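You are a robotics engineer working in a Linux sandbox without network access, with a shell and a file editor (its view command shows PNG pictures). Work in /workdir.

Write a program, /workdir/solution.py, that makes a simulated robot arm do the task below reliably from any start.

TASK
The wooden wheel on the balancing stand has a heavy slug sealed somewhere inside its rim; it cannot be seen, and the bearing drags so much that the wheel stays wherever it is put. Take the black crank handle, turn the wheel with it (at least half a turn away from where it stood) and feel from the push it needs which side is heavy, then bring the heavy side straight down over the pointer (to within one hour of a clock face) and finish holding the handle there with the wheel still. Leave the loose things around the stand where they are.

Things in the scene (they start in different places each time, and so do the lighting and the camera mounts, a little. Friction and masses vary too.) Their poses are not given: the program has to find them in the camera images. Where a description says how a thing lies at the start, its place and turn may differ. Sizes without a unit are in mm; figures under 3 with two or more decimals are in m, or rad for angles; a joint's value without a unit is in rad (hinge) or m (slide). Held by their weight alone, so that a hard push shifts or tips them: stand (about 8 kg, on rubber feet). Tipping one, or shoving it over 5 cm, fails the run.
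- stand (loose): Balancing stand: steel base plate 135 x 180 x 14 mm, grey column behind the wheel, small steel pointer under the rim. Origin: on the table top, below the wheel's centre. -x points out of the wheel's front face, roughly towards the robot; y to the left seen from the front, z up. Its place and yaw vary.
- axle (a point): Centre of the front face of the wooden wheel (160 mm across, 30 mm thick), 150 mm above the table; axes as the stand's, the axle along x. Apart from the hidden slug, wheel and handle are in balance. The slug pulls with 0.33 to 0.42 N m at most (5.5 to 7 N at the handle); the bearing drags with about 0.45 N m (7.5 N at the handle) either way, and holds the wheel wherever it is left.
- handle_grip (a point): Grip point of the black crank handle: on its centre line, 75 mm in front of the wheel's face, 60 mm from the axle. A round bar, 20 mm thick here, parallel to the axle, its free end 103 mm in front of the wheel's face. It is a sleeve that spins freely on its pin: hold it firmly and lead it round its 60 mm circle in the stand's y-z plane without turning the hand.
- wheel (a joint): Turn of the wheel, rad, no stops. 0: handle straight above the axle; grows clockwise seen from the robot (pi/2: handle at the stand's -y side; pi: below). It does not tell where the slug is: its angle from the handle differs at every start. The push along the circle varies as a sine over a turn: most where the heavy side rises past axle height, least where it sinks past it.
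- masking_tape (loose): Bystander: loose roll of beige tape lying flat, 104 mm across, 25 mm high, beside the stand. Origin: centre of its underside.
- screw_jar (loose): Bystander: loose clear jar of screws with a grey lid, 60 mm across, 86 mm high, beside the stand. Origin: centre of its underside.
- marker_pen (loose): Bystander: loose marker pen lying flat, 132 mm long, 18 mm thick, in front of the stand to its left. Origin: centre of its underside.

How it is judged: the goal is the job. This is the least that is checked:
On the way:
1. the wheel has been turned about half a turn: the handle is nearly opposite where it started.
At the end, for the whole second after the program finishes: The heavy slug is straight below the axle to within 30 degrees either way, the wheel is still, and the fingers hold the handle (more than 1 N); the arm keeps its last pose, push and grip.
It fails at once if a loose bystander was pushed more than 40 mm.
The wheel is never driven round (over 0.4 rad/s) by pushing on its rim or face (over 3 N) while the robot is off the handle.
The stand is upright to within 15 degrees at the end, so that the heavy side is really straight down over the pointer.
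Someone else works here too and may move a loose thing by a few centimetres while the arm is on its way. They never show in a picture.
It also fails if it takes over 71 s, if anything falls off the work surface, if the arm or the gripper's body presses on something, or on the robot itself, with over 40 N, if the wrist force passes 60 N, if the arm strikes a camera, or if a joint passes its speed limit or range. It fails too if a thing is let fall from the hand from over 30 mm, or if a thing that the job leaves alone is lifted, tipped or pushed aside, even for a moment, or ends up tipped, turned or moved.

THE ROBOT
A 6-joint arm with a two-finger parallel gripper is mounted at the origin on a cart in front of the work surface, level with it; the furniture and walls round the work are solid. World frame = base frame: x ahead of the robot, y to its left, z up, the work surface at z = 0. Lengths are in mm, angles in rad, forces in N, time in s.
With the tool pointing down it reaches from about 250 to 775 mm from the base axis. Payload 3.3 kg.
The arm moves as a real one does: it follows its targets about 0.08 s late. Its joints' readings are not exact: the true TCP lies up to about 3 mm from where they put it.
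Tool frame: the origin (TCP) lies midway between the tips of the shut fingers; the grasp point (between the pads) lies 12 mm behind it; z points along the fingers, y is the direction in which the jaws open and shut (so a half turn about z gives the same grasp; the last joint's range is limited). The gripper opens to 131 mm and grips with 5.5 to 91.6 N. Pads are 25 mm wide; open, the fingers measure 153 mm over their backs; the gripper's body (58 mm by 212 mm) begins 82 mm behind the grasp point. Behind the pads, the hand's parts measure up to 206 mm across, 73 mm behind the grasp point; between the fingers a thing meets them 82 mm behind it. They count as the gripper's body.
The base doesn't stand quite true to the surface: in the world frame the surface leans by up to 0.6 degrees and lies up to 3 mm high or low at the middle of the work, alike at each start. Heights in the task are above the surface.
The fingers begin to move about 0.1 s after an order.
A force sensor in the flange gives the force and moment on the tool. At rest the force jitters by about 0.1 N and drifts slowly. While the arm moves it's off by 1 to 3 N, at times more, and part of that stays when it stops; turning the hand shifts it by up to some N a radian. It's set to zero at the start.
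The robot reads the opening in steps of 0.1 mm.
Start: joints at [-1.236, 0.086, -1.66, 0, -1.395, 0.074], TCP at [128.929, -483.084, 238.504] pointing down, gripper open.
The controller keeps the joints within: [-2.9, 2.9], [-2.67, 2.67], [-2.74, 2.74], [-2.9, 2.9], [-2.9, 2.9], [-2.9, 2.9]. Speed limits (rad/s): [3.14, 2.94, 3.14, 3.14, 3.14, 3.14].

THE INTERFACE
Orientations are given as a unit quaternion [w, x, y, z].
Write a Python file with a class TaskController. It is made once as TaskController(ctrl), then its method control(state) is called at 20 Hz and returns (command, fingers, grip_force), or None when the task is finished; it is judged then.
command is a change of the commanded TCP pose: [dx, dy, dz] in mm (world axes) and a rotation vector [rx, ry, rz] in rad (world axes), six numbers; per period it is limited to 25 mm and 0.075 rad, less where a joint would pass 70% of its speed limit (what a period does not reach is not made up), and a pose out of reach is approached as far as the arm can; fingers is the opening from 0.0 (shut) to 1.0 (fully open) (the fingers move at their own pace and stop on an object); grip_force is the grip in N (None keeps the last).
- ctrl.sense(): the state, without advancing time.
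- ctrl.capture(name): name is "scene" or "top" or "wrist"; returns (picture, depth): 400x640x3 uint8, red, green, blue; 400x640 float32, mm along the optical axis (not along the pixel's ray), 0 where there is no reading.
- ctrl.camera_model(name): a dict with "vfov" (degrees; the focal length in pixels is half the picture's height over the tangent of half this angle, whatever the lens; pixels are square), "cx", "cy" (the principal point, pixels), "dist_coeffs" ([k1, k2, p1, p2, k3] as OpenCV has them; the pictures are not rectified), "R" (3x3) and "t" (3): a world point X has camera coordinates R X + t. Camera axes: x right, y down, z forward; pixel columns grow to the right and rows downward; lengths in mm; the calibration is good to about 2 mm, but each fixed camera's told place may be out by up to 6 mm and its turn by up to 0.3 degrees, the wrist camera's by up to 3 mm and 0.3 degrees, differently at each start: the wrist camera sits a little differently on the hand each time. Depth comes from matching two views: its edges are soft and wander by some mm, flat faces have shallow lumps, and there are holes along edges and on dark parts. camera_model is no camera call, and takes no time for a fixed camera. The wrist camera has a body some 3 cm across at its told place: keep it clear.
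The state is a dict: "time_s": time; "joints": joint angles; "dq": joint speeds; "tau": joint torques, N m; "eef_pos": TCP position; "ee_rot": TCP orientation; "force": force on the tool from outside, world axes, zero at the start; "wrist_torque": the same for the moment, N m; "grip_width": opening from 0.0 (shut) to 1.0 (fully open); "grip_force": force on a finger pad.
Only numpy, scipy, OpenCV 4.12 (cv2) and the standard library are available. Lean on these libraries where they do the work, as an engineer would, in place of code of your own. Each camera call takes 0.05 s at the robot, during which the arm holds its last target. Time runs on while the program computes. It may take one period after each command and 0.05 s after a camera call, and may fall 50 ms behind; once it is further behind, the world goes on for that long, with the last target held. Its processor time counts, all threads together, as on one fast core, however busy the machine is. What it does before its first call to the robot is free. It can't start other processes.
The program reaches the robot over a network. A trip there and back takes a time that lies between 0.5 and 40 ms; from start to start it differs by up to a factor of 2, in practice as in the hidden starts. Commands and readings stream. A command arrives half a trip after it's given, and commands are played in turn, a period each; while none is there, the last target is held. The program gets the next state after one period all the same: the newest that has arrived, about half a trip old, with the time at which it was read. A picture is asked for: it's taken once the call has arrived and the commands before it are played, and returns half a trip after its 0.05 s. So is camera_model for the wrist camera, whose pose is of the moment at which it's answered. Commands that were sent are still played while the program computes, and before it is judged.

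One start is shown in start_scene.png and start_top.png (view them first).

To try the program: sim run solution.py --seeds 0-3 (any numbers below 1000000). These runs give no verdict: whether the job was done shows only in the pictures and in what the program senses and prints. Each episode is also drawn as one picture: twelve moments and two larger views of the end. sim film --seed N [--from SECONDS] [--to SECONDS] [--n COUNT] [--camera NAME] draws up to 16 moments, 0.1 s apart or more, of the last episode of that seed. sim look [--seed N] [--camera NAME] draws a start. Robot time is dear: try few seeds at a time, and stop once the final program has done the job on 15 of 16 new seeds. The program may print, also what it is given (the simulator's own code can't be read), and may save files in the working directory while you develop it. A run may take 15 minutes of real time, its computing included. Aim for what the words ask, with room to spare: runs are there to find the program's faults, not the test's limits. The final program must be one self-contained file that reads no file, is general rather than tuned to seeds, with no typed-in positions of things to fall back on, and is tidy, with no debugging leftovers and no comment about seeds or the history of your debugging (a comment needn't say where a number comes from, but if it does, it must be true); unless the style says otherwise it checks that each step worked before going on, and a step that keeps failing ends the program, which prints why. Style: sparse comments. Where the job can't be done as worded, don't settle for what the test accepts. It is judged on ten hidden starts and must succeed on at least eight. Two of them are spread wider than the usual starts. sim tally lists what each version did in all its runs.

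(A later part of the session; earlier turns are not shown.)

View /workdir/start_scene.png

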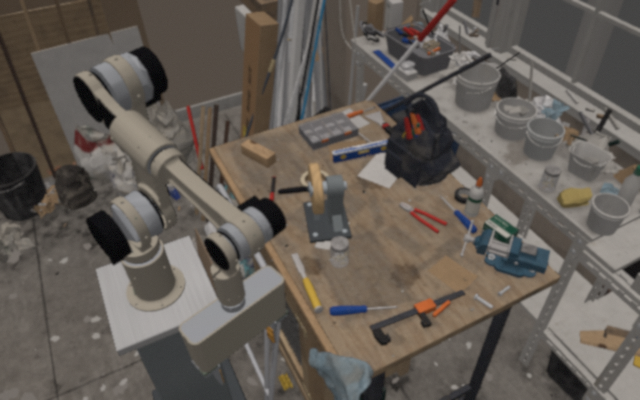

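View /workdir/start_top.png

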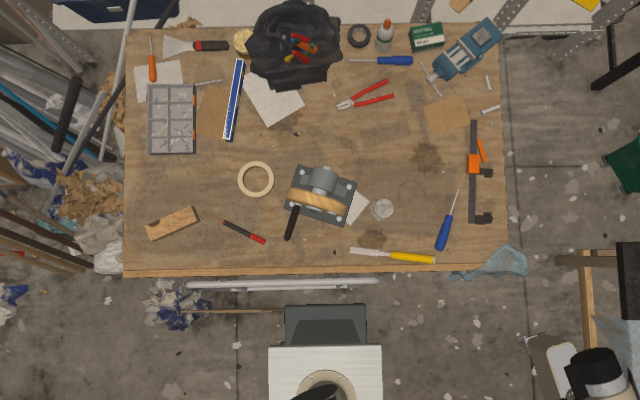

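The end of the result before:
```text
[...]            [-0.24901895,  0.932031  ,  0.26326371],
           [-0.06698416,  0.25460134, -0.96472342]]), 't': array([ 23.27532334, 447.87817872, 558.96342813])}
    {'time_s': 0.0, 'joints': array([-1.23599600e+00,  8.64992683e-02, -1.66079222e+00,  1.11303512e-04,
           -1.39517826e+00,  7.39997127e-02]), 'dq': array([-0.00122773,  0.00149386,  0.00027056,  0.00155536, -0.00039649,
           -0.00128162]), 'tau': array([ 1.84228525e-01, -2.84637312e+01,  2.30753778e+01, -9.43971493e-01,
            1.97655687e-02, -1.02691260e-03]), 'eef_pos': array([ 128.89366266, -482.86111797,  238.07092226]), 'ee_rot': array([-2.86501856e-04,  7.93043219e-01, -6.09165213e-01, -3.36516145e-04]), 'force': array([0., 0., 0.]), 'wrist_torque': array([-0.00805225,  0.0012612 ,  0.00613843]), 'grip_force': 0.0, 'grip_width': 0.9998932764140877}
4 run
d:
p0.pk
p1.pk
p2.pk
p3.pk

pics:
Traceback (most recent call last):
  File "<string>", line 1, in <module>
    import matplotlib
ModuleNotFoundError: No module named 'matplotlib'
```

```bash
cd /workdir; cat > v.py <<'E'
import pickle,numpy as np,cv2
def cloud(dep,m):
    f=200/np.tan(np.radians(m['vfov']/2));K=np.array([[f,0,m['cx']],[0,f,m['cy']],[0,0,1]])
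    uv=np.stack(np.meshgrid(np.arange(640.),np.arange(400.)),-1).reshape(-1,1,2)
    r=cv2.undistortPoints(uv,K,m['dist_coeffs']).reshape(400,640,2)
    P=np.dstack([r*dep[...,None],dep]);return (P-m['t'])@m['R']
if __name__=='__main__':
  rows=[]
  for i in range(4):
    o=pickle.load(open(f'd/p{i}.pk','rb'));row=[]
    for n,(x,y) in (('top',(240,120)),('scene',(240,130))):
        im,dep,m=o[n];P=cloud(dep,m)
        h=cv2.applyColorMap(np.clip((P[...,2]+20),0,255).astype('u1'),cv2.COLORMAP_TURBO);h[dep==0]=0
        for a in (im[...,::-1],h): row.append(cv2.resize(a[y:y+140,x:x+160],None,fx=2.5,fy=2.5,interpolation=0))
        print(n,-m['R'].T@m['t'])
    rows.append(np.hstack(row))
  cv2.imwrite('a.png',np.vstack(rows))
  from scipy.spatial.transform import Rotation as Ro
  s=o['state'];R=Ro.from_quat(s['ee_rot'],scalar_first=True).as_matrix();m=o['wrist'][2]
  print(R,R.T@(-m['R'].T@m['t']-s['eef_pos']),R.T@m['R'].T)
  cv2.imwrite('b.png',o['wrist'][0][...,::-1])
E
python3 v.py
```

View /workdir/a.png

View /workdir/b.png

```text
top [ 474.64850373  -23.82400158 1469.51316092]
scene [   52.23301456 -1092.16245241  1261.47689947]
top [ 459.44831807  -23.40134379 1474.74451984]
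scene [   42.63900401 -1103.83574991  1257.29810144]
top [ 472.89519195  -15.85734685 1445.74854753]
scene [   63.41657398 -1085.1469009   1251.18540268]
top [ 473.16256394   -5.16976525 1450.23709209]
scene [   47.22023309 -1103.52999458  1248.66120672]
[[ 2.57845468e-01 -9.66186154e-01 -1.77406566e-04]
 [-9.66185778e-01 -2.57845524e-01  8.52799176e-04]
 [-8.69706245e-04 -4.84827016e-05 -9.99999621e-01]] [  79.30116055  -22.86675377 -183.33808016] [[ 2.55532195e-05 -9.64952500e-01 -2.62424604e-01]
 [ 9.99999576e-01  2.66308885e-04 -8.81861731e-04]
 [ 9.20840686e-04 -2.62424470e-01  9.64952097e-01]]
```

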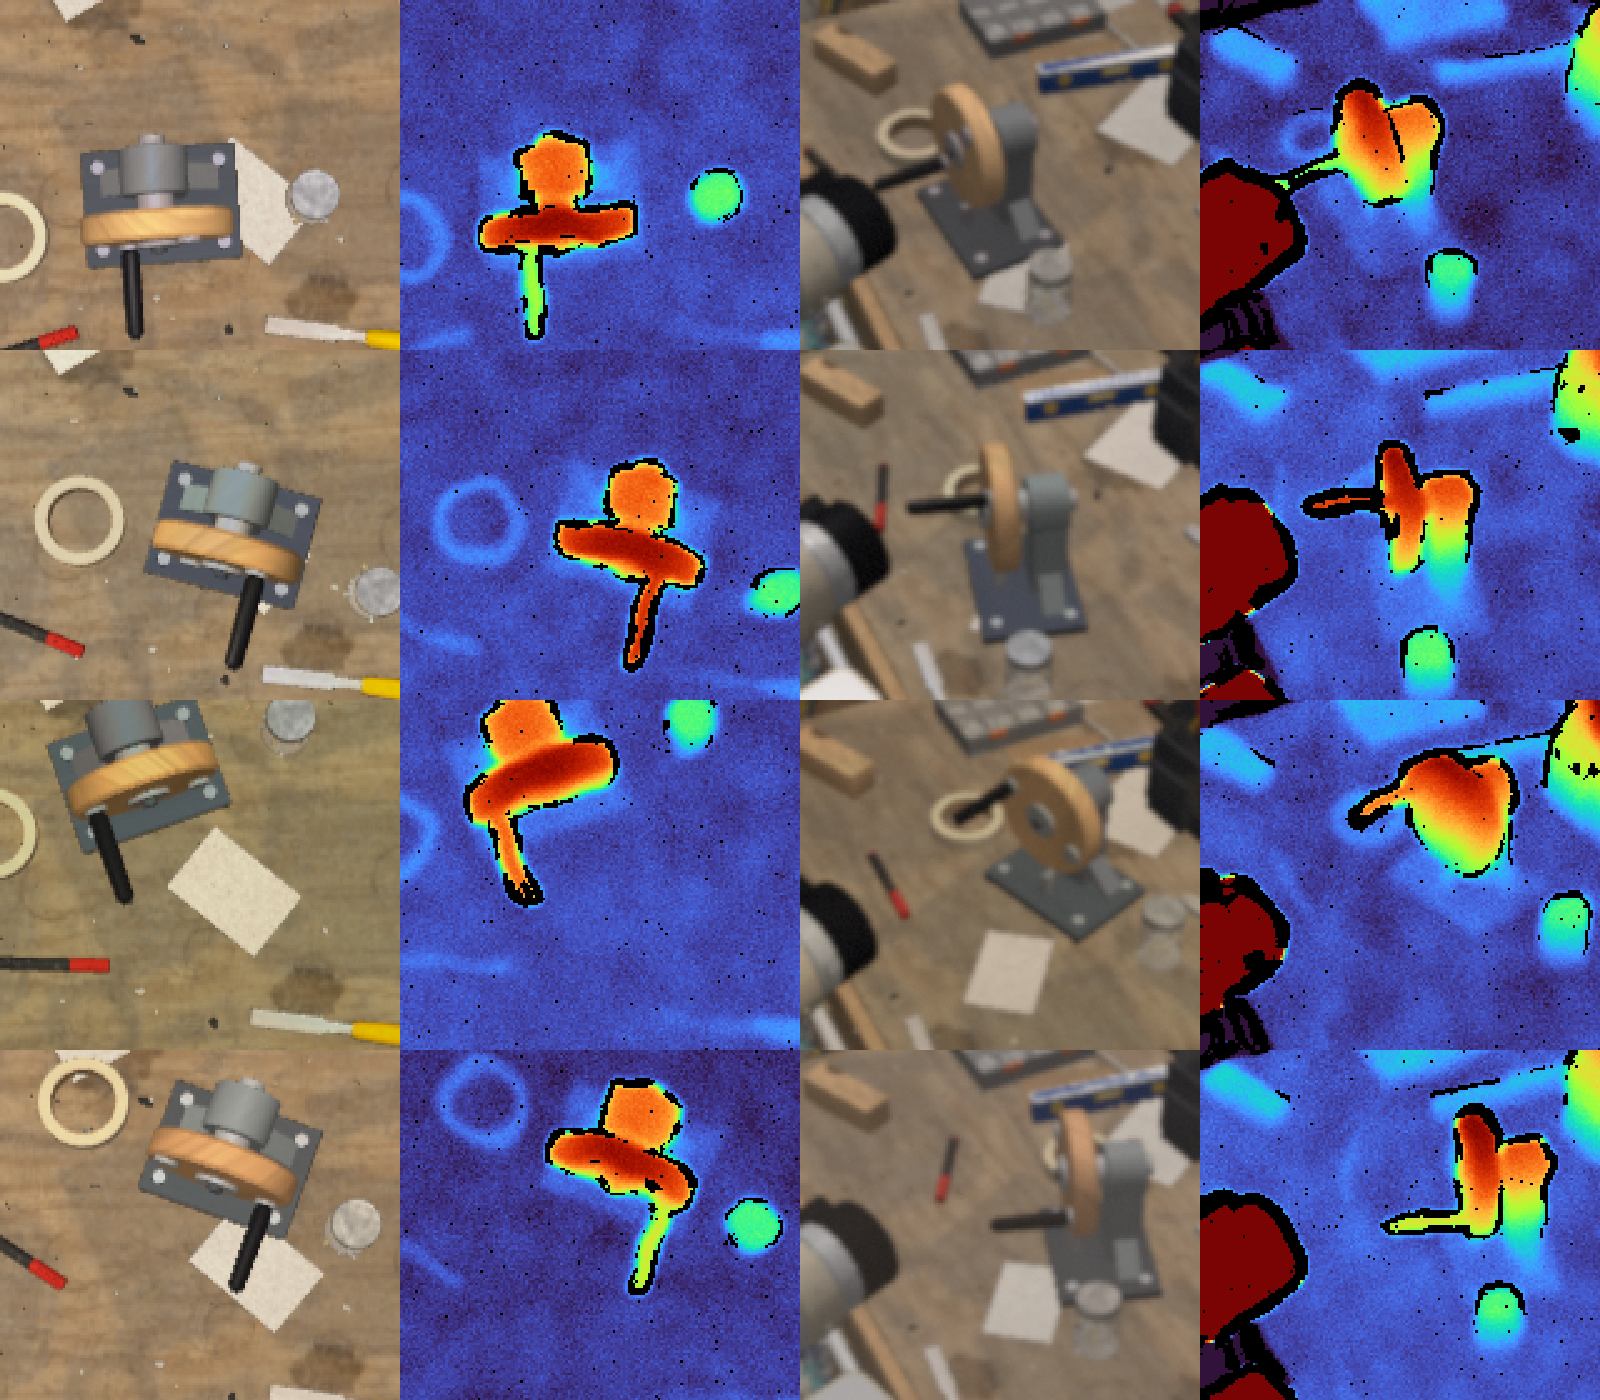

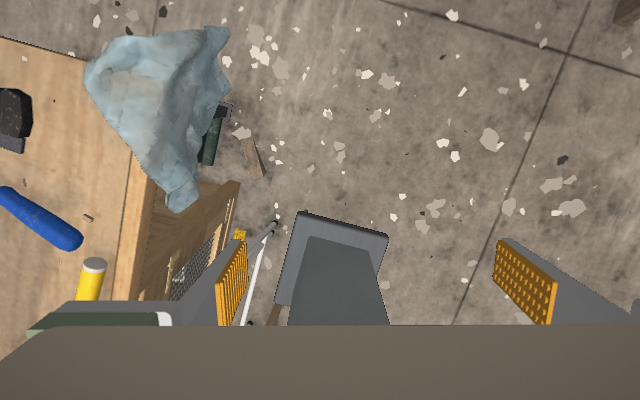

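```bash
cd /workdir; cat > coarse.py <<'E'
import numpy as np,cv2,pickle,time
from v import cloud
def find(dep,m):
    P=cloud(dep,m)[dep>0]
    G=4.;x0,y0=250,-500;nx,ny=190,250
    i=np.round((P[:,0]-x0)/G).astype(int);j=np.round((P[:,1]-y0)/G).astype(int)
    k=(i>=0)&(i<nx)&(j>=0)&(j<ny)
    H=np.zeros((nx,ny),'f4');np.maximum.at(H,(i[k],j[k]),np.clip(P[k,2],0,300))
    H=cv2.morphologyEx(H,cv2.MORPH_CLOSE,np.ones((3,3),'u1'))
    a=np.arange(-32,33)*G;X,Y=np.meshgrid(a,a,indexing='ij');best=[]
    for yaw in np.radians(np.arange(-70,71,4)):
        u=X*np.cos(yaw)+Y*np.sin(yaw);v=-X*np.sin(yaw)+Y*np.cos(yaw)
        wheel=(abs(u-15)<12)&(abs(v)<72);col=(abs(u-70)<20)&(abs(v)<22)
        free=((abs(v)>92)&(abs(v)<110)&(u>-30)&(u<100))|((u>42)&(u<100)&(abs(v)>50)&(abs(v)<110))|((u<-12)&(u>-40)&(abs(v)<110))
        T=np.where(wheel,150+np.sqrt(np.maximum(6400-v*v,0)),np.where(col,175,10)).astype('f4')
        M=(wheel|col|free).astype('f4')
        r=cv2.matchTemplate(H,T,cv2.TM_SQDIFF,mask=M)/M.sum()
        mn,_,loc,_=cv2.minMaxLoc(r);best.append((mn**.5,x0+(loc[1]+32)*G,y0+(loc[0]+32)*G,yaw))
    return min(best)
if __name__=='__main__':
    for i in range(4):
        o=pickle.load(open(f'd/p{i}.pk','rb'));t=time.time();print(find(*o['top'][1:]),time.time()-t)
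E
python3 coarse.py
cat > probe2.py <<'E'
import numpy as np, pickle, glob,sys
from scipy.spatial.transform import Rotation as Ro
E
sed -n '2,7p' v.py >> probe2.py; sed -e '1,2d' -e '/^if __name/,$d' coarse.py | sed '1i import cv2' >> probe2.py
sed -i '/^if __name/d' probe2.py
cat >> probe2.py <<'E'
def ori(yaw,tilt):
    return Ro.from_euler('z',yaw)*Ro.from_euler('y',-tilt)*Ro.from_euler('x',np.pi)
class TaskController:
    def __init__(s, ctrl):
        s.c=ctrl;s.log=[];s.caps=[];s.g=s.run()
        st=ctrl.sense();s.p=st['eef_pos'].copy();s.R=Ro.from_quat(st['ee_rot'],scalar_first=True)
    def move(s,p,R,T):
        n=int(T*20);p0=s.p;R0=s.R;w=(R*R0.inv()).as_rotvec();pr=0
        for i in range(1,n+1):
            u=i/n;u=u*u*(3-2*u);yield np.r_[(p-p0),w]*(u-pr);pr=u
        s.p=p;s.R=R
        for i in range(8): yield np.zeros(6)
        print(s.st['eef_pos']-p,s.st['joints'],s.st['force'])
    def run(s):
        top=s.c.capture('top')+(s.c.camera_model('top'),)
        _,x,y,yaw=find(*top[1:]);print(x,y,yaw)
        A=np.array([x,y,150.]);Z=Ro.from_euler('z',yaw)
        yield from s.move(np.array([330,-330,340.]),ori(-.7,.2),2)
        for off,t in (([-110,0,170],30),([-120,0,120],40),([-90,0,110],30)):
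            yield from s.move(A+Z.apply(off),ori(yaw,np.radians(t)),2.2)
            s.caps.append(s.c.capture('wrist')+(s.c.camera_model('wrist'),))
        pickle.dump(dict(log=s.log,caps=s.caps,c=(x,y,yaw),top=top),open('d/q%d.pk'%len(glob.glob('d/q*.pk')),'wb'))
    def control(s,st):
        s.st=st;s.log.append(st);c=next(s.g,None)
        return None if c is None else (c,1.,None)
E
sim run probe2.py --seeds 0-1
```

```text
(17.52424990454076, 510.0, 32.0, np.float64(0.03490658503988659)) 0.24895405769348145
(26.586890226831603, 534.0, -32.0, np.float64(-0.3141592653589793)) 0.22971320152282715
(28.825141698616374, 646.0, 44.0, np.float64(0.3141592653589793)) 0.22232794761657715
(21.98973260055133, 642.0, -12.0, np.float64(-0.3141592653589793)) 0.25330328941345215
seed 0: ran (11.95 s, 0.13 s of it while the program computed)
  peaks (forces smoothed over 0.04 s; joint_speed as a share of its limit): {'wrist_N': 0.96, 'joint_speed': 0.24}
  printed:
    642.0 -12.0 -0.3141592653589793
    [0.09770046 0.02388379 0.17834727] [-7.07116446e-01 -1.94993718e-01 -1.72712589e+00  1.58702223e-03
     -1.40893056e+00 -7.59771661e-03] [-3.2688157  -0.37913958 -1.41711495]
    [-0.14223173 -0.09219732  0.58640596] [ 0.29138117 -0.24128604 -1.92655028 -0.33716498 -1.03780304  0.71594305] [-3.99917783 -2.01785158 -2.18536004]
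    [ 0.02966311 -0.18294806  0.39917709] [ 0.37559485 -0.3453497  -2.21315778 -0.60925609 -0.79726098  1.01698677] [-2.74505746 -1.48960059 -2.9100188 ]
    [ 0.04297446 -0.25429695  0.34862123] [ 0.26129961 -0.16868595 -1.99729931 -0.35740811 -0.89341535  0.74151267] [-3.92817323 -1.36202627 -1.88699927]
seed 1: ran (12.02 s, 0.13 s of it while the program computed)
  peaks (forces smoothed over 0.04 s; joint_speed as a share of its limit): {'wrist_N': 0.97, 'joint_speed': 0.16}
  printed:
    646.0 44.0 0.3141592653589793
    [0.07124633 0.02461521 0.17163033] [-7.07155742e-01 -1.95027268e-01 -1.72716503e+00  1.59183148e-03
     -1.40894364e+00 -7.62978086e-03] [ 0.50094456  2.23871157 -0.07843042]
    [-0.07410048 -0.19048127  0.13884536] [-0.02141157 -0.2432487  -1.87288265  0.19454691 -1.02106169 -0.39609795] [-0.97141856  3.94077437  1.23193352]
    [ 0.0419966  -0.25562927  0.4284547 ] [-0.09083521 -0.35641647 -2.12071167  0.37843619 -0.75595356 -0.5987841 ] [-1.58064949  4.08010953  1.63840435]
    [ 0.04530462 -0.19705099  0.37704345] [-0.00509288 -0.16952565 -1.93894954  0.20530505 -0.88041497 -0.41053485] [-0.90802513  4.14237531  1.22724046]
seed 0 drawn, picture: /workdir/pics/film_6_0.png
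seed 1 drawn, picture: /workdir/pics/film_6_1.png
2 run
```

```bash
cd /workdir; cat > v2.py <<'E'
import pickle,numpy as np,cv2
from v import cloud
from scipy.spatial.transform import Rotation as Ro
from scipy.optimize import least_squares
rows=[];L=[]
for i in range(2):
    o=pickle.load(open(f'd/q{i}.pk','rb'));L+=o['log'];r=[];r2=[]
    for im,dep,m in o['caps']:
        P=cloud(dep,m);x,y,yaw=o['c'];u=(P[...,0]-x)*np.cos(yaw)+(P[...,1]-y)*np.sin(yaw)
        h=cv2.applyColorMap(np.clip((u+128),0,255).astype('u1'),cv2.COLORMAP_TURBO);h[dep==0]=0
        r.append(im[...,::-1]);r2.append(h)
    rows+=[np.hstack(r),np.hstack(r2)]
cv2.imwrite('a.png',np.vstack(rows))
Q=np.array([s['joints'] for s in L]);P=np.array([s['eef_pos'] for s in L]);R=Ro.from_quat([s['ee_rot'] for s in L],scalar_first=True)
import itertools
def chain(sg):
    ax='zyyzyz';r=[];c=Ro.identity(len(Q))
    for k in range(6): c=c*Ro.from_euler(ax[k],sg[k]*Q[:,k]);r.append(c)
    return r
b=[]
for sg in itertools.product([1,-1],repeat=6):
    d=chain(sg)[-1].inv()*R;b.append(((d*d[0].inv()).magnitude().max(),sg,d[0].as_rotvec()))
b.sort(key=lambda x:x[0]);print(b[:3])
r=[x.as_matrix() for x in chain(b[0][1])]
A=np.stack([np.tile([0,0,1.],(len(Q),1)),r[0][:,:,0],r[0][:,:,1],r[1][:,:,2],r[1][:,:,0],r[2][:,:,2],r[2][:,:,0],r[3][:,:,1],r[4][:,:,2],r[4][:,:,0]],-1).reshape(-1,10)
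x=np.linalg.lstsq(A,P.ravel(),rcond=None)[0];print(x.round(1),abs(A@x-P.ravel()).max())
np.set_printoptions(precision=2,suppress=True,linewidth=150)
for s in L[:230:4]: print(round(s['time_s'],2),s['eef_pos'],s['force'],s['wrist_torque'])
E
python3 v2.py
```

View /workdir/a.png

View /workdir/pics/film_6_0.png

```text
[(np.float64(8.46628103141706e-16), (1, 1, -1, 1, -1, 1), array([1.33690272e-16, 1.66899957e-17, 3.14159265e+00])), (np.float64(0.4413037349319687), (1, -1, 1, -1, -1, -1), array([ 3.06748100e+00, -5.36019689e-05, -5.45579912e-01])), (np.float64(0.7890653284644046), (1, 1, 1, -1, 1, 1), array([ 0.26787827, -0.0198613 , -3.13007009]))]
[279.    0.   13.5 391.8   0.  472.2  -0.  -50.4 348.3  -0. ] 1.9326762412674725e-12
0.0 [ 128.89 -482.86  238.07] [0. 0. 0.] [0.01 0.01 0.  ]
0.4 [ 129.71 -482.72  239.16] [-0.33 -0.28 -0.13] [-0.03  0.05 -0.01]
0.6 [ 140.74 -475.02  246.1 ] [-0.27  0.09 -0.25] [-0.    0.04 -0.  ]
0.8 [ 161.12 -459.    255.37] [-0.37 -0.5  -0.01] [0.03 0.05 0.  ]
1.0 [ 187.1  -439.99  268.26] [ 0.06 -0.15  1.23] [ 0.04  0.06 -0.  ]
1.2 [ 216.23 -418.19  283.11] [ 0.26  0.8  -0.39] [0.09 0.08 0.01]
1.4 [ 246.37 -395.18  298.51] [ 1.32  1.46 -0.16] [0.12 0.1  0.02]
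1.6 [ 275.59 -372.56  312.86] [-0.18  3.04 -0.78] [0.14 0.13 0.01]
1.8 [ 300.21 -351.28  322.75] [-0.15  2.75  1.39] [0.18 0.15 0.03]
2.0 [ 318.67 -337.6   333.07] [0.9  2.18 0.3 ] [0.15 0.15 0.04]
2.2 [ 329.05 -330.72  339.35] [ 1.43  2.49 -0.1 ] [0.19 0.16 0.04]
2.4 [ 330.15 -329.97  340.17] [0.43 2.14 0.63] [0.17 0.19 0.04]
2.6 [ 330.07 -329.98  340.17] [ 0.5   2.24 -0.08] [0.17 0.19 0.04]
2.8 [ 331.12 -328.88  341.38] [0.21 1.47 0.63] [0.13 0.23 0.01]
3.0 [ 340.59 -313.14  340.98] [-0.54  1.22  0.46] [0.11 0.23 0.02]
3.2 [ 358.16 -284.34  338.25] [ 1.84  2.03 -0.67] [0.12 0.28 0.02]
3.4 [ 381.03 -247.44  336.29] [0.82 1.49 1.  ] [0.1  0.34 0.03]
3.6 [ 407.58 -204.51  333.87] [ 0.17  2.39 -1.06] [0.07 0.4  0.03]
3.8 [ 436.02 -158.54  331.28] [1.39 2.97 1.05] [0.03 0.45 0.05]
4.0 [ 464.21 -112.59  330.02] [-0.71  4.11 -0.  ] [-0.02  0.52  0.07]
4.2 [490.49 -69.79 329.14] [-0.63  3.21  1.33] [-0.08  0.54  0.06]
4.4 [511.3  -33.08 323.26] [-1.09  4.63  2.36] [-0.12  0.61  0.08]
4.6 [529.96  -6.39 321.43] [0.39 3.82 2.06] [-0.16  0.56  0.07]
4.8 [539.91   8.01 320.12] [-0.42  4.67  1.49] [-0.18  0.57  0.1 ]
5.0 [541.28   9.81 320.15] [-1.12  3.59  1.32] [-0.21  0.6   0.07]
5.2 [541.31   9.82 320.14] [-0.97  3.94  1.23] [-0.23  0.59  0.06]
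5.5 [541.98  10.03 320.5 ] [-1.19  3.59  1.26] [-0.22  0.6   0.06]
5.7 [542.67  11.26 318.63] [-1.08  4.08  1.03] [-0.21  0.6   0.07]
5.9 [540.53  10.47 313.73] [-1.37  4.67  1.42] [-0.23  0.62  0.07]
6.1 [539.23   9.33 308.38] [-1.11  4.58  1.56] [-0.24  0.64  0.08]
6.3 [537.91   8.68 301.94] [-0.96  4.23  1.06] [-0.25  0.65  0.07]
6.5 [536.6    8.22 295.15] [-0.72  3.66  1.17] [-0.24  0.69  0.08]
6.7 [535.3    7.82 288.41] [-2.14  3.06  1.96] [-0.27  0.71  0.06]
6.9 [534.1    7.43 282.15] [-1.25  4.03  1.08] [-0.27  0.73  0.08]
7.1 [533.08   7.09 276.79] [-1.75  4.13  1.59] [-0.28  0.74  0.07]
7.3 [532.34   6.83 272.83] [-1.69  3.54  1.08] [-0.29  0.76  0.06]
7.5 [531.93   6.69 270.67] [-1.76  4.15  1.84] [-0.29  0.76  0.07]
7.7 [531.92   6.66 270.44] [-1.46  3.96  1.64] [-0.3   0.76  0.06]
7.9 [531.92   6.66 270.43] [-1.58  4.08  1.64] [-0.3   0.76  0.08]
8.21 [531.92   6.66 270.43] [-1.69  4.28  1.38] [-0.29  0.76  0.08]
8.41 [533.24   5.11 270.43] [-1.24  3.9   1.77] [-0.31  0.73  0.05]
8.61 [535.96   6.9  269.43] [-1.69  4.58  1.17] [-0.3   0.75  0.06]
8.81 [538.99   8.73 268.  ] [-1.24  4.05  1.4 ] [-0.26  0.73  0.07]
9.01 [542.55  10.15 266.72] [-1.73  3.94  0.74] [-0.27  0.72  0.07]
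9.21 [546.38  11.4  265.36] [-1.36  4.08  2.01] [-0.25  0.68  0.07]
9.41 [550.22  12.66 264.01] [-1.46  4.47  0.92] [-0.24  0.67  0.07]
9.61 [553.79  13.8  262.75] [-1.51  4.43  1.55] [-0.22  0.63  0.08]
9.81 [556.83  14.79 261.67] [-1.15  3.77  1.8 ] [-0.23  0.61  0.07]
10.01 [559.11  15.52 260.89] [-1.04  4.12  1.07] [-0.21  0.6   0.06]
10.21 [560.33  15.92 260.44] [-0.76  4.11  1.58] [-0.22  0.6   0.08]
10.41 [560.46  15.98 260.38] [-0.9   4.19  1.34] [-0.22  0.6   0.07]
10.61 [560.45  15.99 260.38] [-0.91  4.14  1.23] [-0.22  0.6   0.08]
0.34 [ 128.99 -482.84  238.34] [-0.79 -0.02 -0.24] [-0.02  0.05 -0.  ]
0.54 [ 137.54 -477.77  244.68] [-1.35 -0.53 -1.35] [-0.03  0.07  0.01]
0.74 [ 156.36 -462.57  253.06] [-2.5  -0.73 -0.66] [0.02 0.07 0.  ]
0.94 [ 181.33 -444.15  265.35] [-1.73 -1.34 -1.25] [0.05 0.1  0.  ]
1.14 [ 210.02 -422.94  279.94] [-1.19  0.62 -0.44] [ 0.08  0.13 -0.02]
1.34 [ 240.09 -399.97  295.32] [-2.35  0.44 -2.14] [ 0.1   0.17 -0.02]
```

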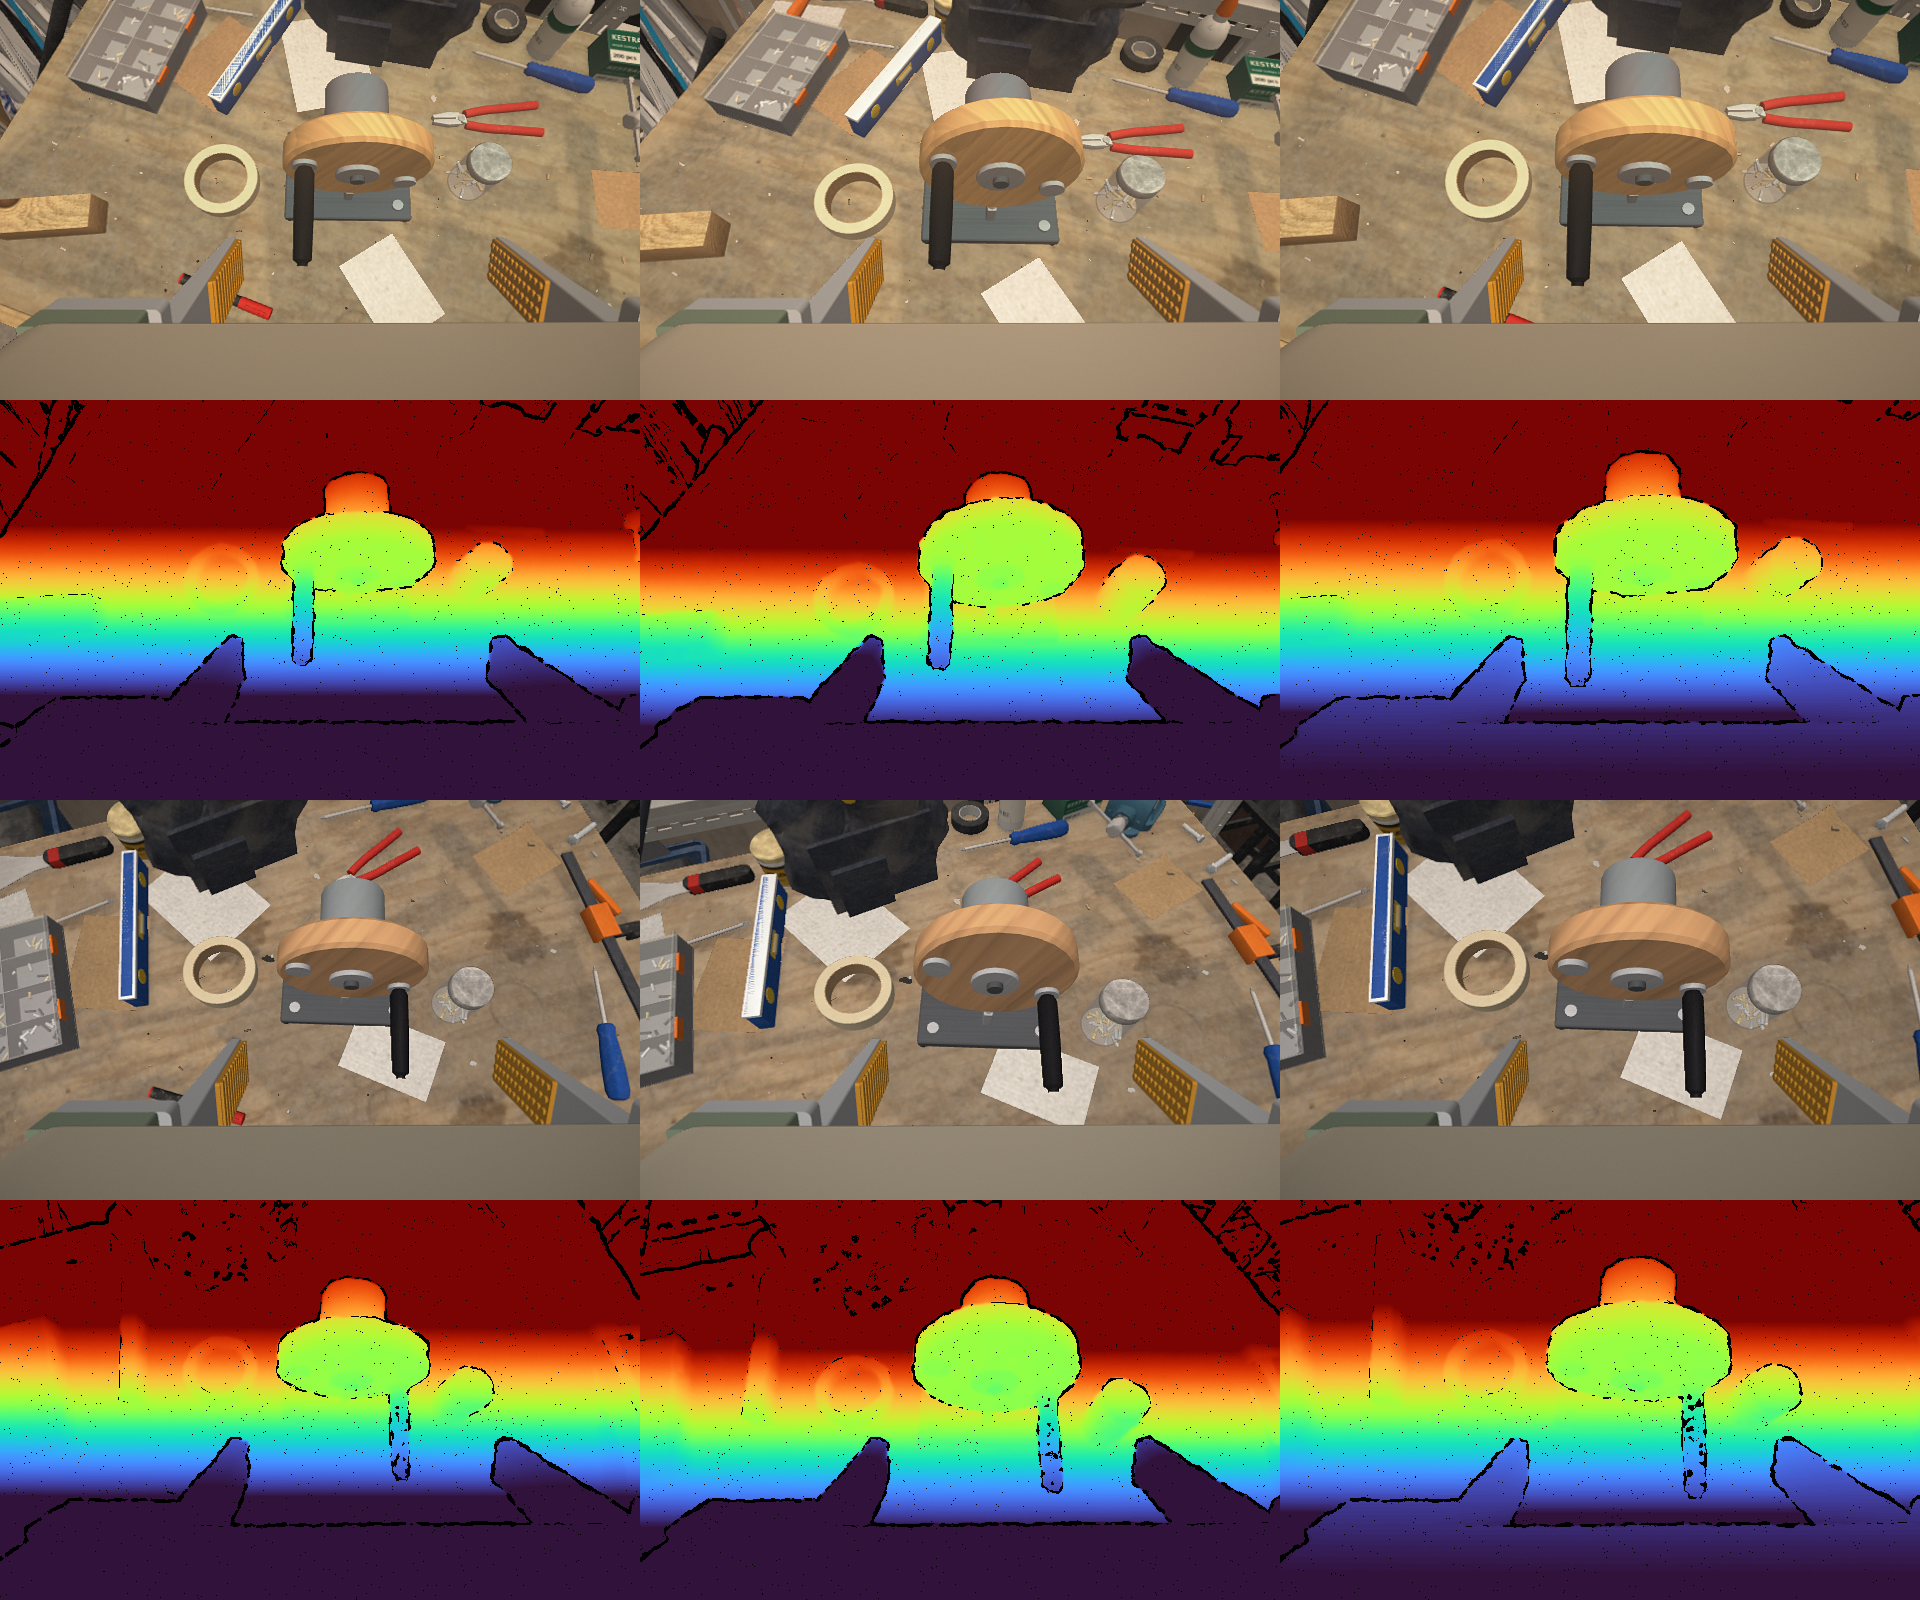

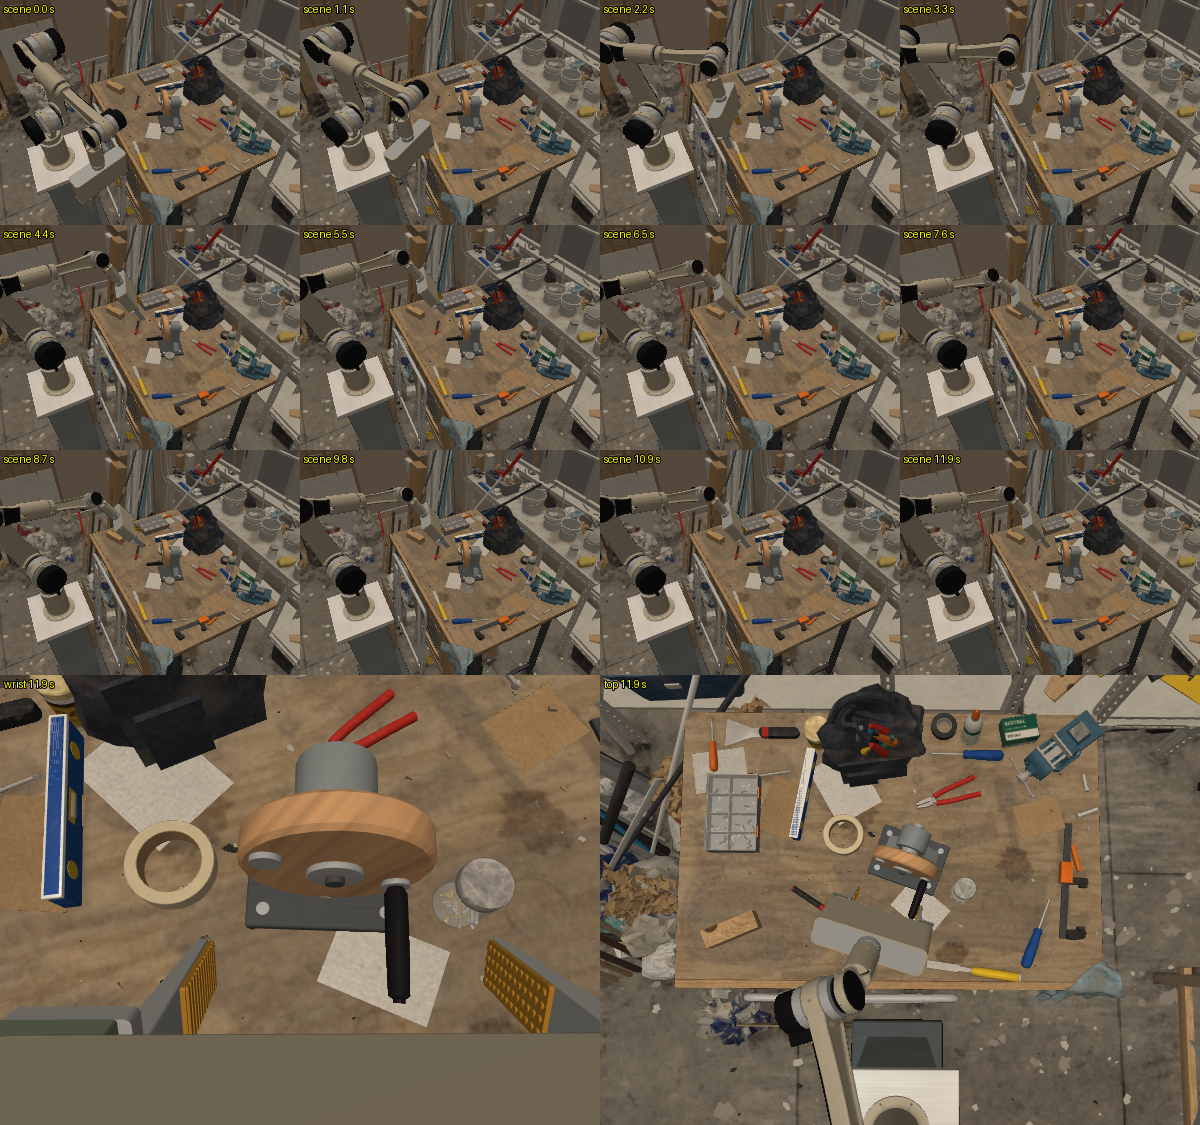

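```bash
cd /workdir; cat > solution.py <<'E'
"""Find the heavy side of a wheel by cranking it, and bring that side down."""
from collections import namedtuple

import cv2
import numpy as np
from scipy.optimize import least_squares
from scipy.spatial.transform import Rotation

DT = 0.05
WHEEL_R, WHEEL_T, AXLE_Z = 80.0, 30.0, 150.0
CRANK_R, HANDLE_R, GRIP_OUT = 60.0, 10.0, 75.0
JAW_MM, PAD_BACK = 131.0, 12.0

LOOK_OFFSET, LOOK_TILT = np.array([-120.0, 0.0, 135.0]), np.radians(35)
GRASP_TILT, HOVER_MM = np.radians(20), 55.0
OPEN, SOFT_GRIP, FIRM_GRIP = 0.75, 8.0, 60.0
TURN_RATE, TURN_ACC = 0.7, 1.2

Wheel = namedtuple("Wheel", "axle yaw angle")


class StepFailed(Exception):
    pass


def wrap(a):
    return (a + np.pi) % (2 * np.pi) - np.pi


def stand_axes(yaw):
    return Rotation.from_euler("z", yaw).as_matrix()


def radial(angle):
    return np.array([0.0, -np.sin(angle), np.cos(angle)])


def tangent(angle):
    return np.array([0.0, -np.cos(angle), -np.sin(angle)])


def hand_rotation(yaw, tilt):
    return Rotation.from_euler("ZYX", [yaw, -tilt, np.pi])


def grasp_pose(wheel, back=0.0):
    rot = hand_rotation(wheel.yaw, GRASP_TILT)
    grip = wheel.axle + stand_axes(wheel.yaw) @ (CRANK_R * radial(wheel.angle) - [GRIP_OUT, 0, 0])
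    return grip + rot.apply([0, 0, PAD_BACK - back]), rot


def point_cloud(depth, cam):
    f = depth.shape[0] / 2 / np.tan(np.radians(cam["vfov"]) / 2)
    K = np.array([[f, 0, cam["cx"]], [0, f, cam["cy"]], [0, 0, 1]])
    v, u = np.nonzero(depth > 0)
    pixels = np.stack([u, v], 1).astype(float)[:, None]
    rays = cv2.undistortPoints(pixels, K, np.asarray(cam["dist_coeffs"]))[:, 0]
    z = depth[v, u, None]
    return (np.hstack([rays * z, z]) - cam["t"]) @ cam["R"]


def match_stand(points, low, high, yaws):
    """Best (axle, yaw) for the stand's height profile, with the axle between two xy corners."""
    cell, half = 4.0, 32
    origin = np.asarray(low, float) - half * cell
    shape = np.ceil((np.asarray(high) - low) / cell).astype(int) + 2 * half + 1
    ij = np.round((points[:, :2] - origin) / cell).astype(int)
    inside = np.all((ij >= 0) & (ij < shape), 1)
    heights = np.zeros(shape, np.float32)
    np.maximum.at(heights, tuple(ij[inside].T), np.clip(points[inside, 2], 0, 300))
    heights = cv2.morphologyEx(heights, cv2.MORPH_CLOSE, np.ones((3, 3), np.uint8))

    x, y = np.mgrid[-half:half + 1, -half:half + 1] * cell
    found = []
    for yaw in yaws:
        u = x * np.cos(yaw) + y * np.sin(yaw)
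        v = abs(y * np.cos(yaw) - x * np.sin(yaw))
        rim = (abs(u - WHEEL_T / 2) < 12) & (v < 72)
        column = (abs(u - 70) < 16) & (v < 22)
        free = (v < 110) & (u > -40) & (u < 100) & ((v > 92) | (u < -12) | ((u > 42) & (v > 50)))
        arc = AXLE_Z + np.sqrt(np.maximum(WHEEL_R ** 2 - v ** 2, 0))
        profile = np.select([rim, column], [arc, 175], 10).astype(np.float32)
        mask = (rim | column | free).astype(np.float32)
        cost = cv2.matchTemplate(heights, profile, cv2.TM_SQDIFF, mask=mask) / mask.sum()
        best, _, (j, i), _ = cv2.minMaxLoc(cost)
        found.append((best, i, j, yaw))
    _, i, j, yaw = min(found)
    return np.array([low[0] + i * cell, low[1] + j * cell, AXLE_Z]), yaw


def stand_coords(pose, points):
    p = (points - pose[:3]) @ stand_axes(pose[3])
    return p[:, 0], p[:, 1], p[:, 2]


def disc_distance(pose, points):
    x, y, z = stand_coords(pose, points)
    a, b = abs(x - WHEEL_T / 2) - WHEEL_T / 2, np.hypot(y, z) - WHEEL_R
    return np.hypot(np.maximum(a, 0), np.maximum(b, 0)) + np.minimum(np.maximum(a, b), 0)


def handle_distance(pose, points):
    _, y, z = stand_coords(pose, points)
    _, hy, hz = CRANK_R * radial(pose[4])
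    return np.hypot(y - hy, z - hz) - HANDLE_R


def thin(points, count):
    return points[::len(points) // count + 1]


def fit_wheel(points, axle, yaw):
    """Fit the disc, then disc and handle together, to a close view."""
    scale = np.array([1, 1, 1, 0.015, 0.015])
    points = points[(np.linalg.norm(points - axle, axis=1) < 160) & (points[:, 2] > 55)]
    pose = np.r_[axle, yaw]
    for gate in (16, 8, 5):
        x, y, z = stand_coords(pose, points)
        near = (abs(disc_distance(pose, points)) < gate) & (np.hypot(y, z) > 32) & (x < WHEEL_T)
        if near.sum() < 1500:
            raise StepFailed("the wheel is not in view")
        disc = thin(points[near], 1500)
        pose = least_squares(disc_distance, pose, args=(disc,), loss="cauchy", f_scale=gate / 4,
                             x_scale=scale[:4], max_nfev=15).x

    x, y, z = stand_coords(pose, points)
    ring = points[(x < -22) & (x > -98) & (abs(np.hypot(y, z) - CRANK_R) < 18)]
    angles = np.radians(np.arange(0, 360, 3))
    votes = [np.sum(abs(handle_distance(np.r_[pose, a], ring)) < 3) for a in angles]
    if max(votes) < 40:
        raise StepFailed("the handle is not in view")
    pose = np.r_[pose, angles[np.argmax(votes)]]
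    bar = thin(ring[abs(handle_distance(pose, ring)) < 7], 500)
    fit = least_squares(lambda q: np.r_[disc_distance(q, disc), handle_distance(q, bar)], pose,
                        loss="cauchy", x_scale=scale, max_nfev=15)
    print('  fit', fit.x.round(3), pose.round(3), near.sum(), max(votes), np.median(abs(fit.fun)).round(2))
    if np.median(abs(fit.fun)) > 2 or abs(fit.x[2] - AXLE_Z) > 15:
        raise StepFailed("what is in view does not fit the wheel")
    return Wheel(fit.x[:3], fit.x[3], fit.x[4])
E
cat > t1.py <<'E'
from solution import *
import pickle,time
for i in range(2):
    o=pickle.load(open(f'd/q{i}.pk','rb'))
    t=time.process_time();A,yaw=match_stand(point_cloud(*o['top'][1:]),(350,-350),(850,350),np.radians(np.arange(-72,73,4)));print(A,yaw,time.process_time()-t)
    for im,dep,m in o['caps']:
        t=time.process_time();P=point_cloud(dep,m);P=P[P[:,2]<245]
        a,y=match_stand(P,A[:2]-80,A[:2]+80,yaw+np.radians(np.arange(-24,25,4)));print(a,y)
        w=fit_wheel(P,a,y);print(time.process_time()-t)
    x,y,z=stand_coords(np.r_[w.axle,w.yaw],P);im=np.zeros((900,1500,3),'u1');r=np.hypot(y,z);k=(r<110)&(abs(x)<120)
    im[(899-r[k]*6).astype(int),((x[k]+120)*6).astype(int)]=255
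    cv2.rectangle(im,(720,899),(900,899-480),(0,0,255));cv2.rectangle(im,(17*6,899-300),(720,899-420),(0,0,255))
    cv2.imwrite(f'c{i}.png',im[200:])
cv2.imwrite('a.png',np.vstack([cv2.imread('c0.png'),cv2.imread('c1.png')]))
E
python3 t1.py
```

View /workdir/a.png

```text
[646.  42. 150.] 0.2792526803190927 0.566066575
[650.  38. 150.] 0.2792526803190927
  fit [6.49567e+02 3.32140e+01 1.44437e+02 3.05000e-01 5.14100e+00] [6.49558e+02 3.31760e+01 1.44424e+02 3.06000e-01 5.13100e+00] 8284 1339 0.58
0.3403957929999999
[654.  30. 150.] 0.2792526803190927
  fit [6.50072e+02 3.27560e+01 1.44060e+02 3.08000e-01 5.14300e+00] [6.50119e+02 3.25510e+01 1.44023e+02 3.10000e-01 5.13100e+00] 11503 1651 0.58
0.41918119900000006
[654.  30. 150.] 0.2792526803190927
  fit [6.49699e+02 3.27070e+01 1.44586e+02 3.07000e-01 5.14000e+00] [6.49785e+02 3.23410e+01 1.44553e+02 3.09000e-01 5.13100e+00] 12209 2031 0.56
0.40210124800000013
[642. -14. 150.] -0.3490658503988659 0.5931518360000001
[634. -18. 150.] -0.41887902047863906
  fit [ 6.35258e+02 -1.47540e+01  1.44656e+02 -3.42000e-01  1.96300e+00] [ 6.35156e+02 -1.50400e+01  1.44606e+02 -3.39000e-01  1.99000e+00] 8548 928 0.64
0.4518532139999998
[638. -14. 150.] -0.41887902047863906
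  fit [ 6.35345e+02 -1.59240e+01  1.43751e+02 -3.47000e-01  1.95800e+00] [ 6.35189e+02 -1.62340e+01  1.43693e+02 -3.44000e-01  1.99000e+00] 12108 1234 0.65
0.4381812140000001
[634. -18. 150.] -0.41887902047863906
  fit [ 6.35371e+02 -1.56130e+01  1.44621e+02 -3.47000e-01  1.96000e+00] [ 6.35247e+02 -1.58660e+01  1.44586e+02 -3.44000e-01  1.99000e+00] 12584 1349 0.61
0.4411052959999999
```

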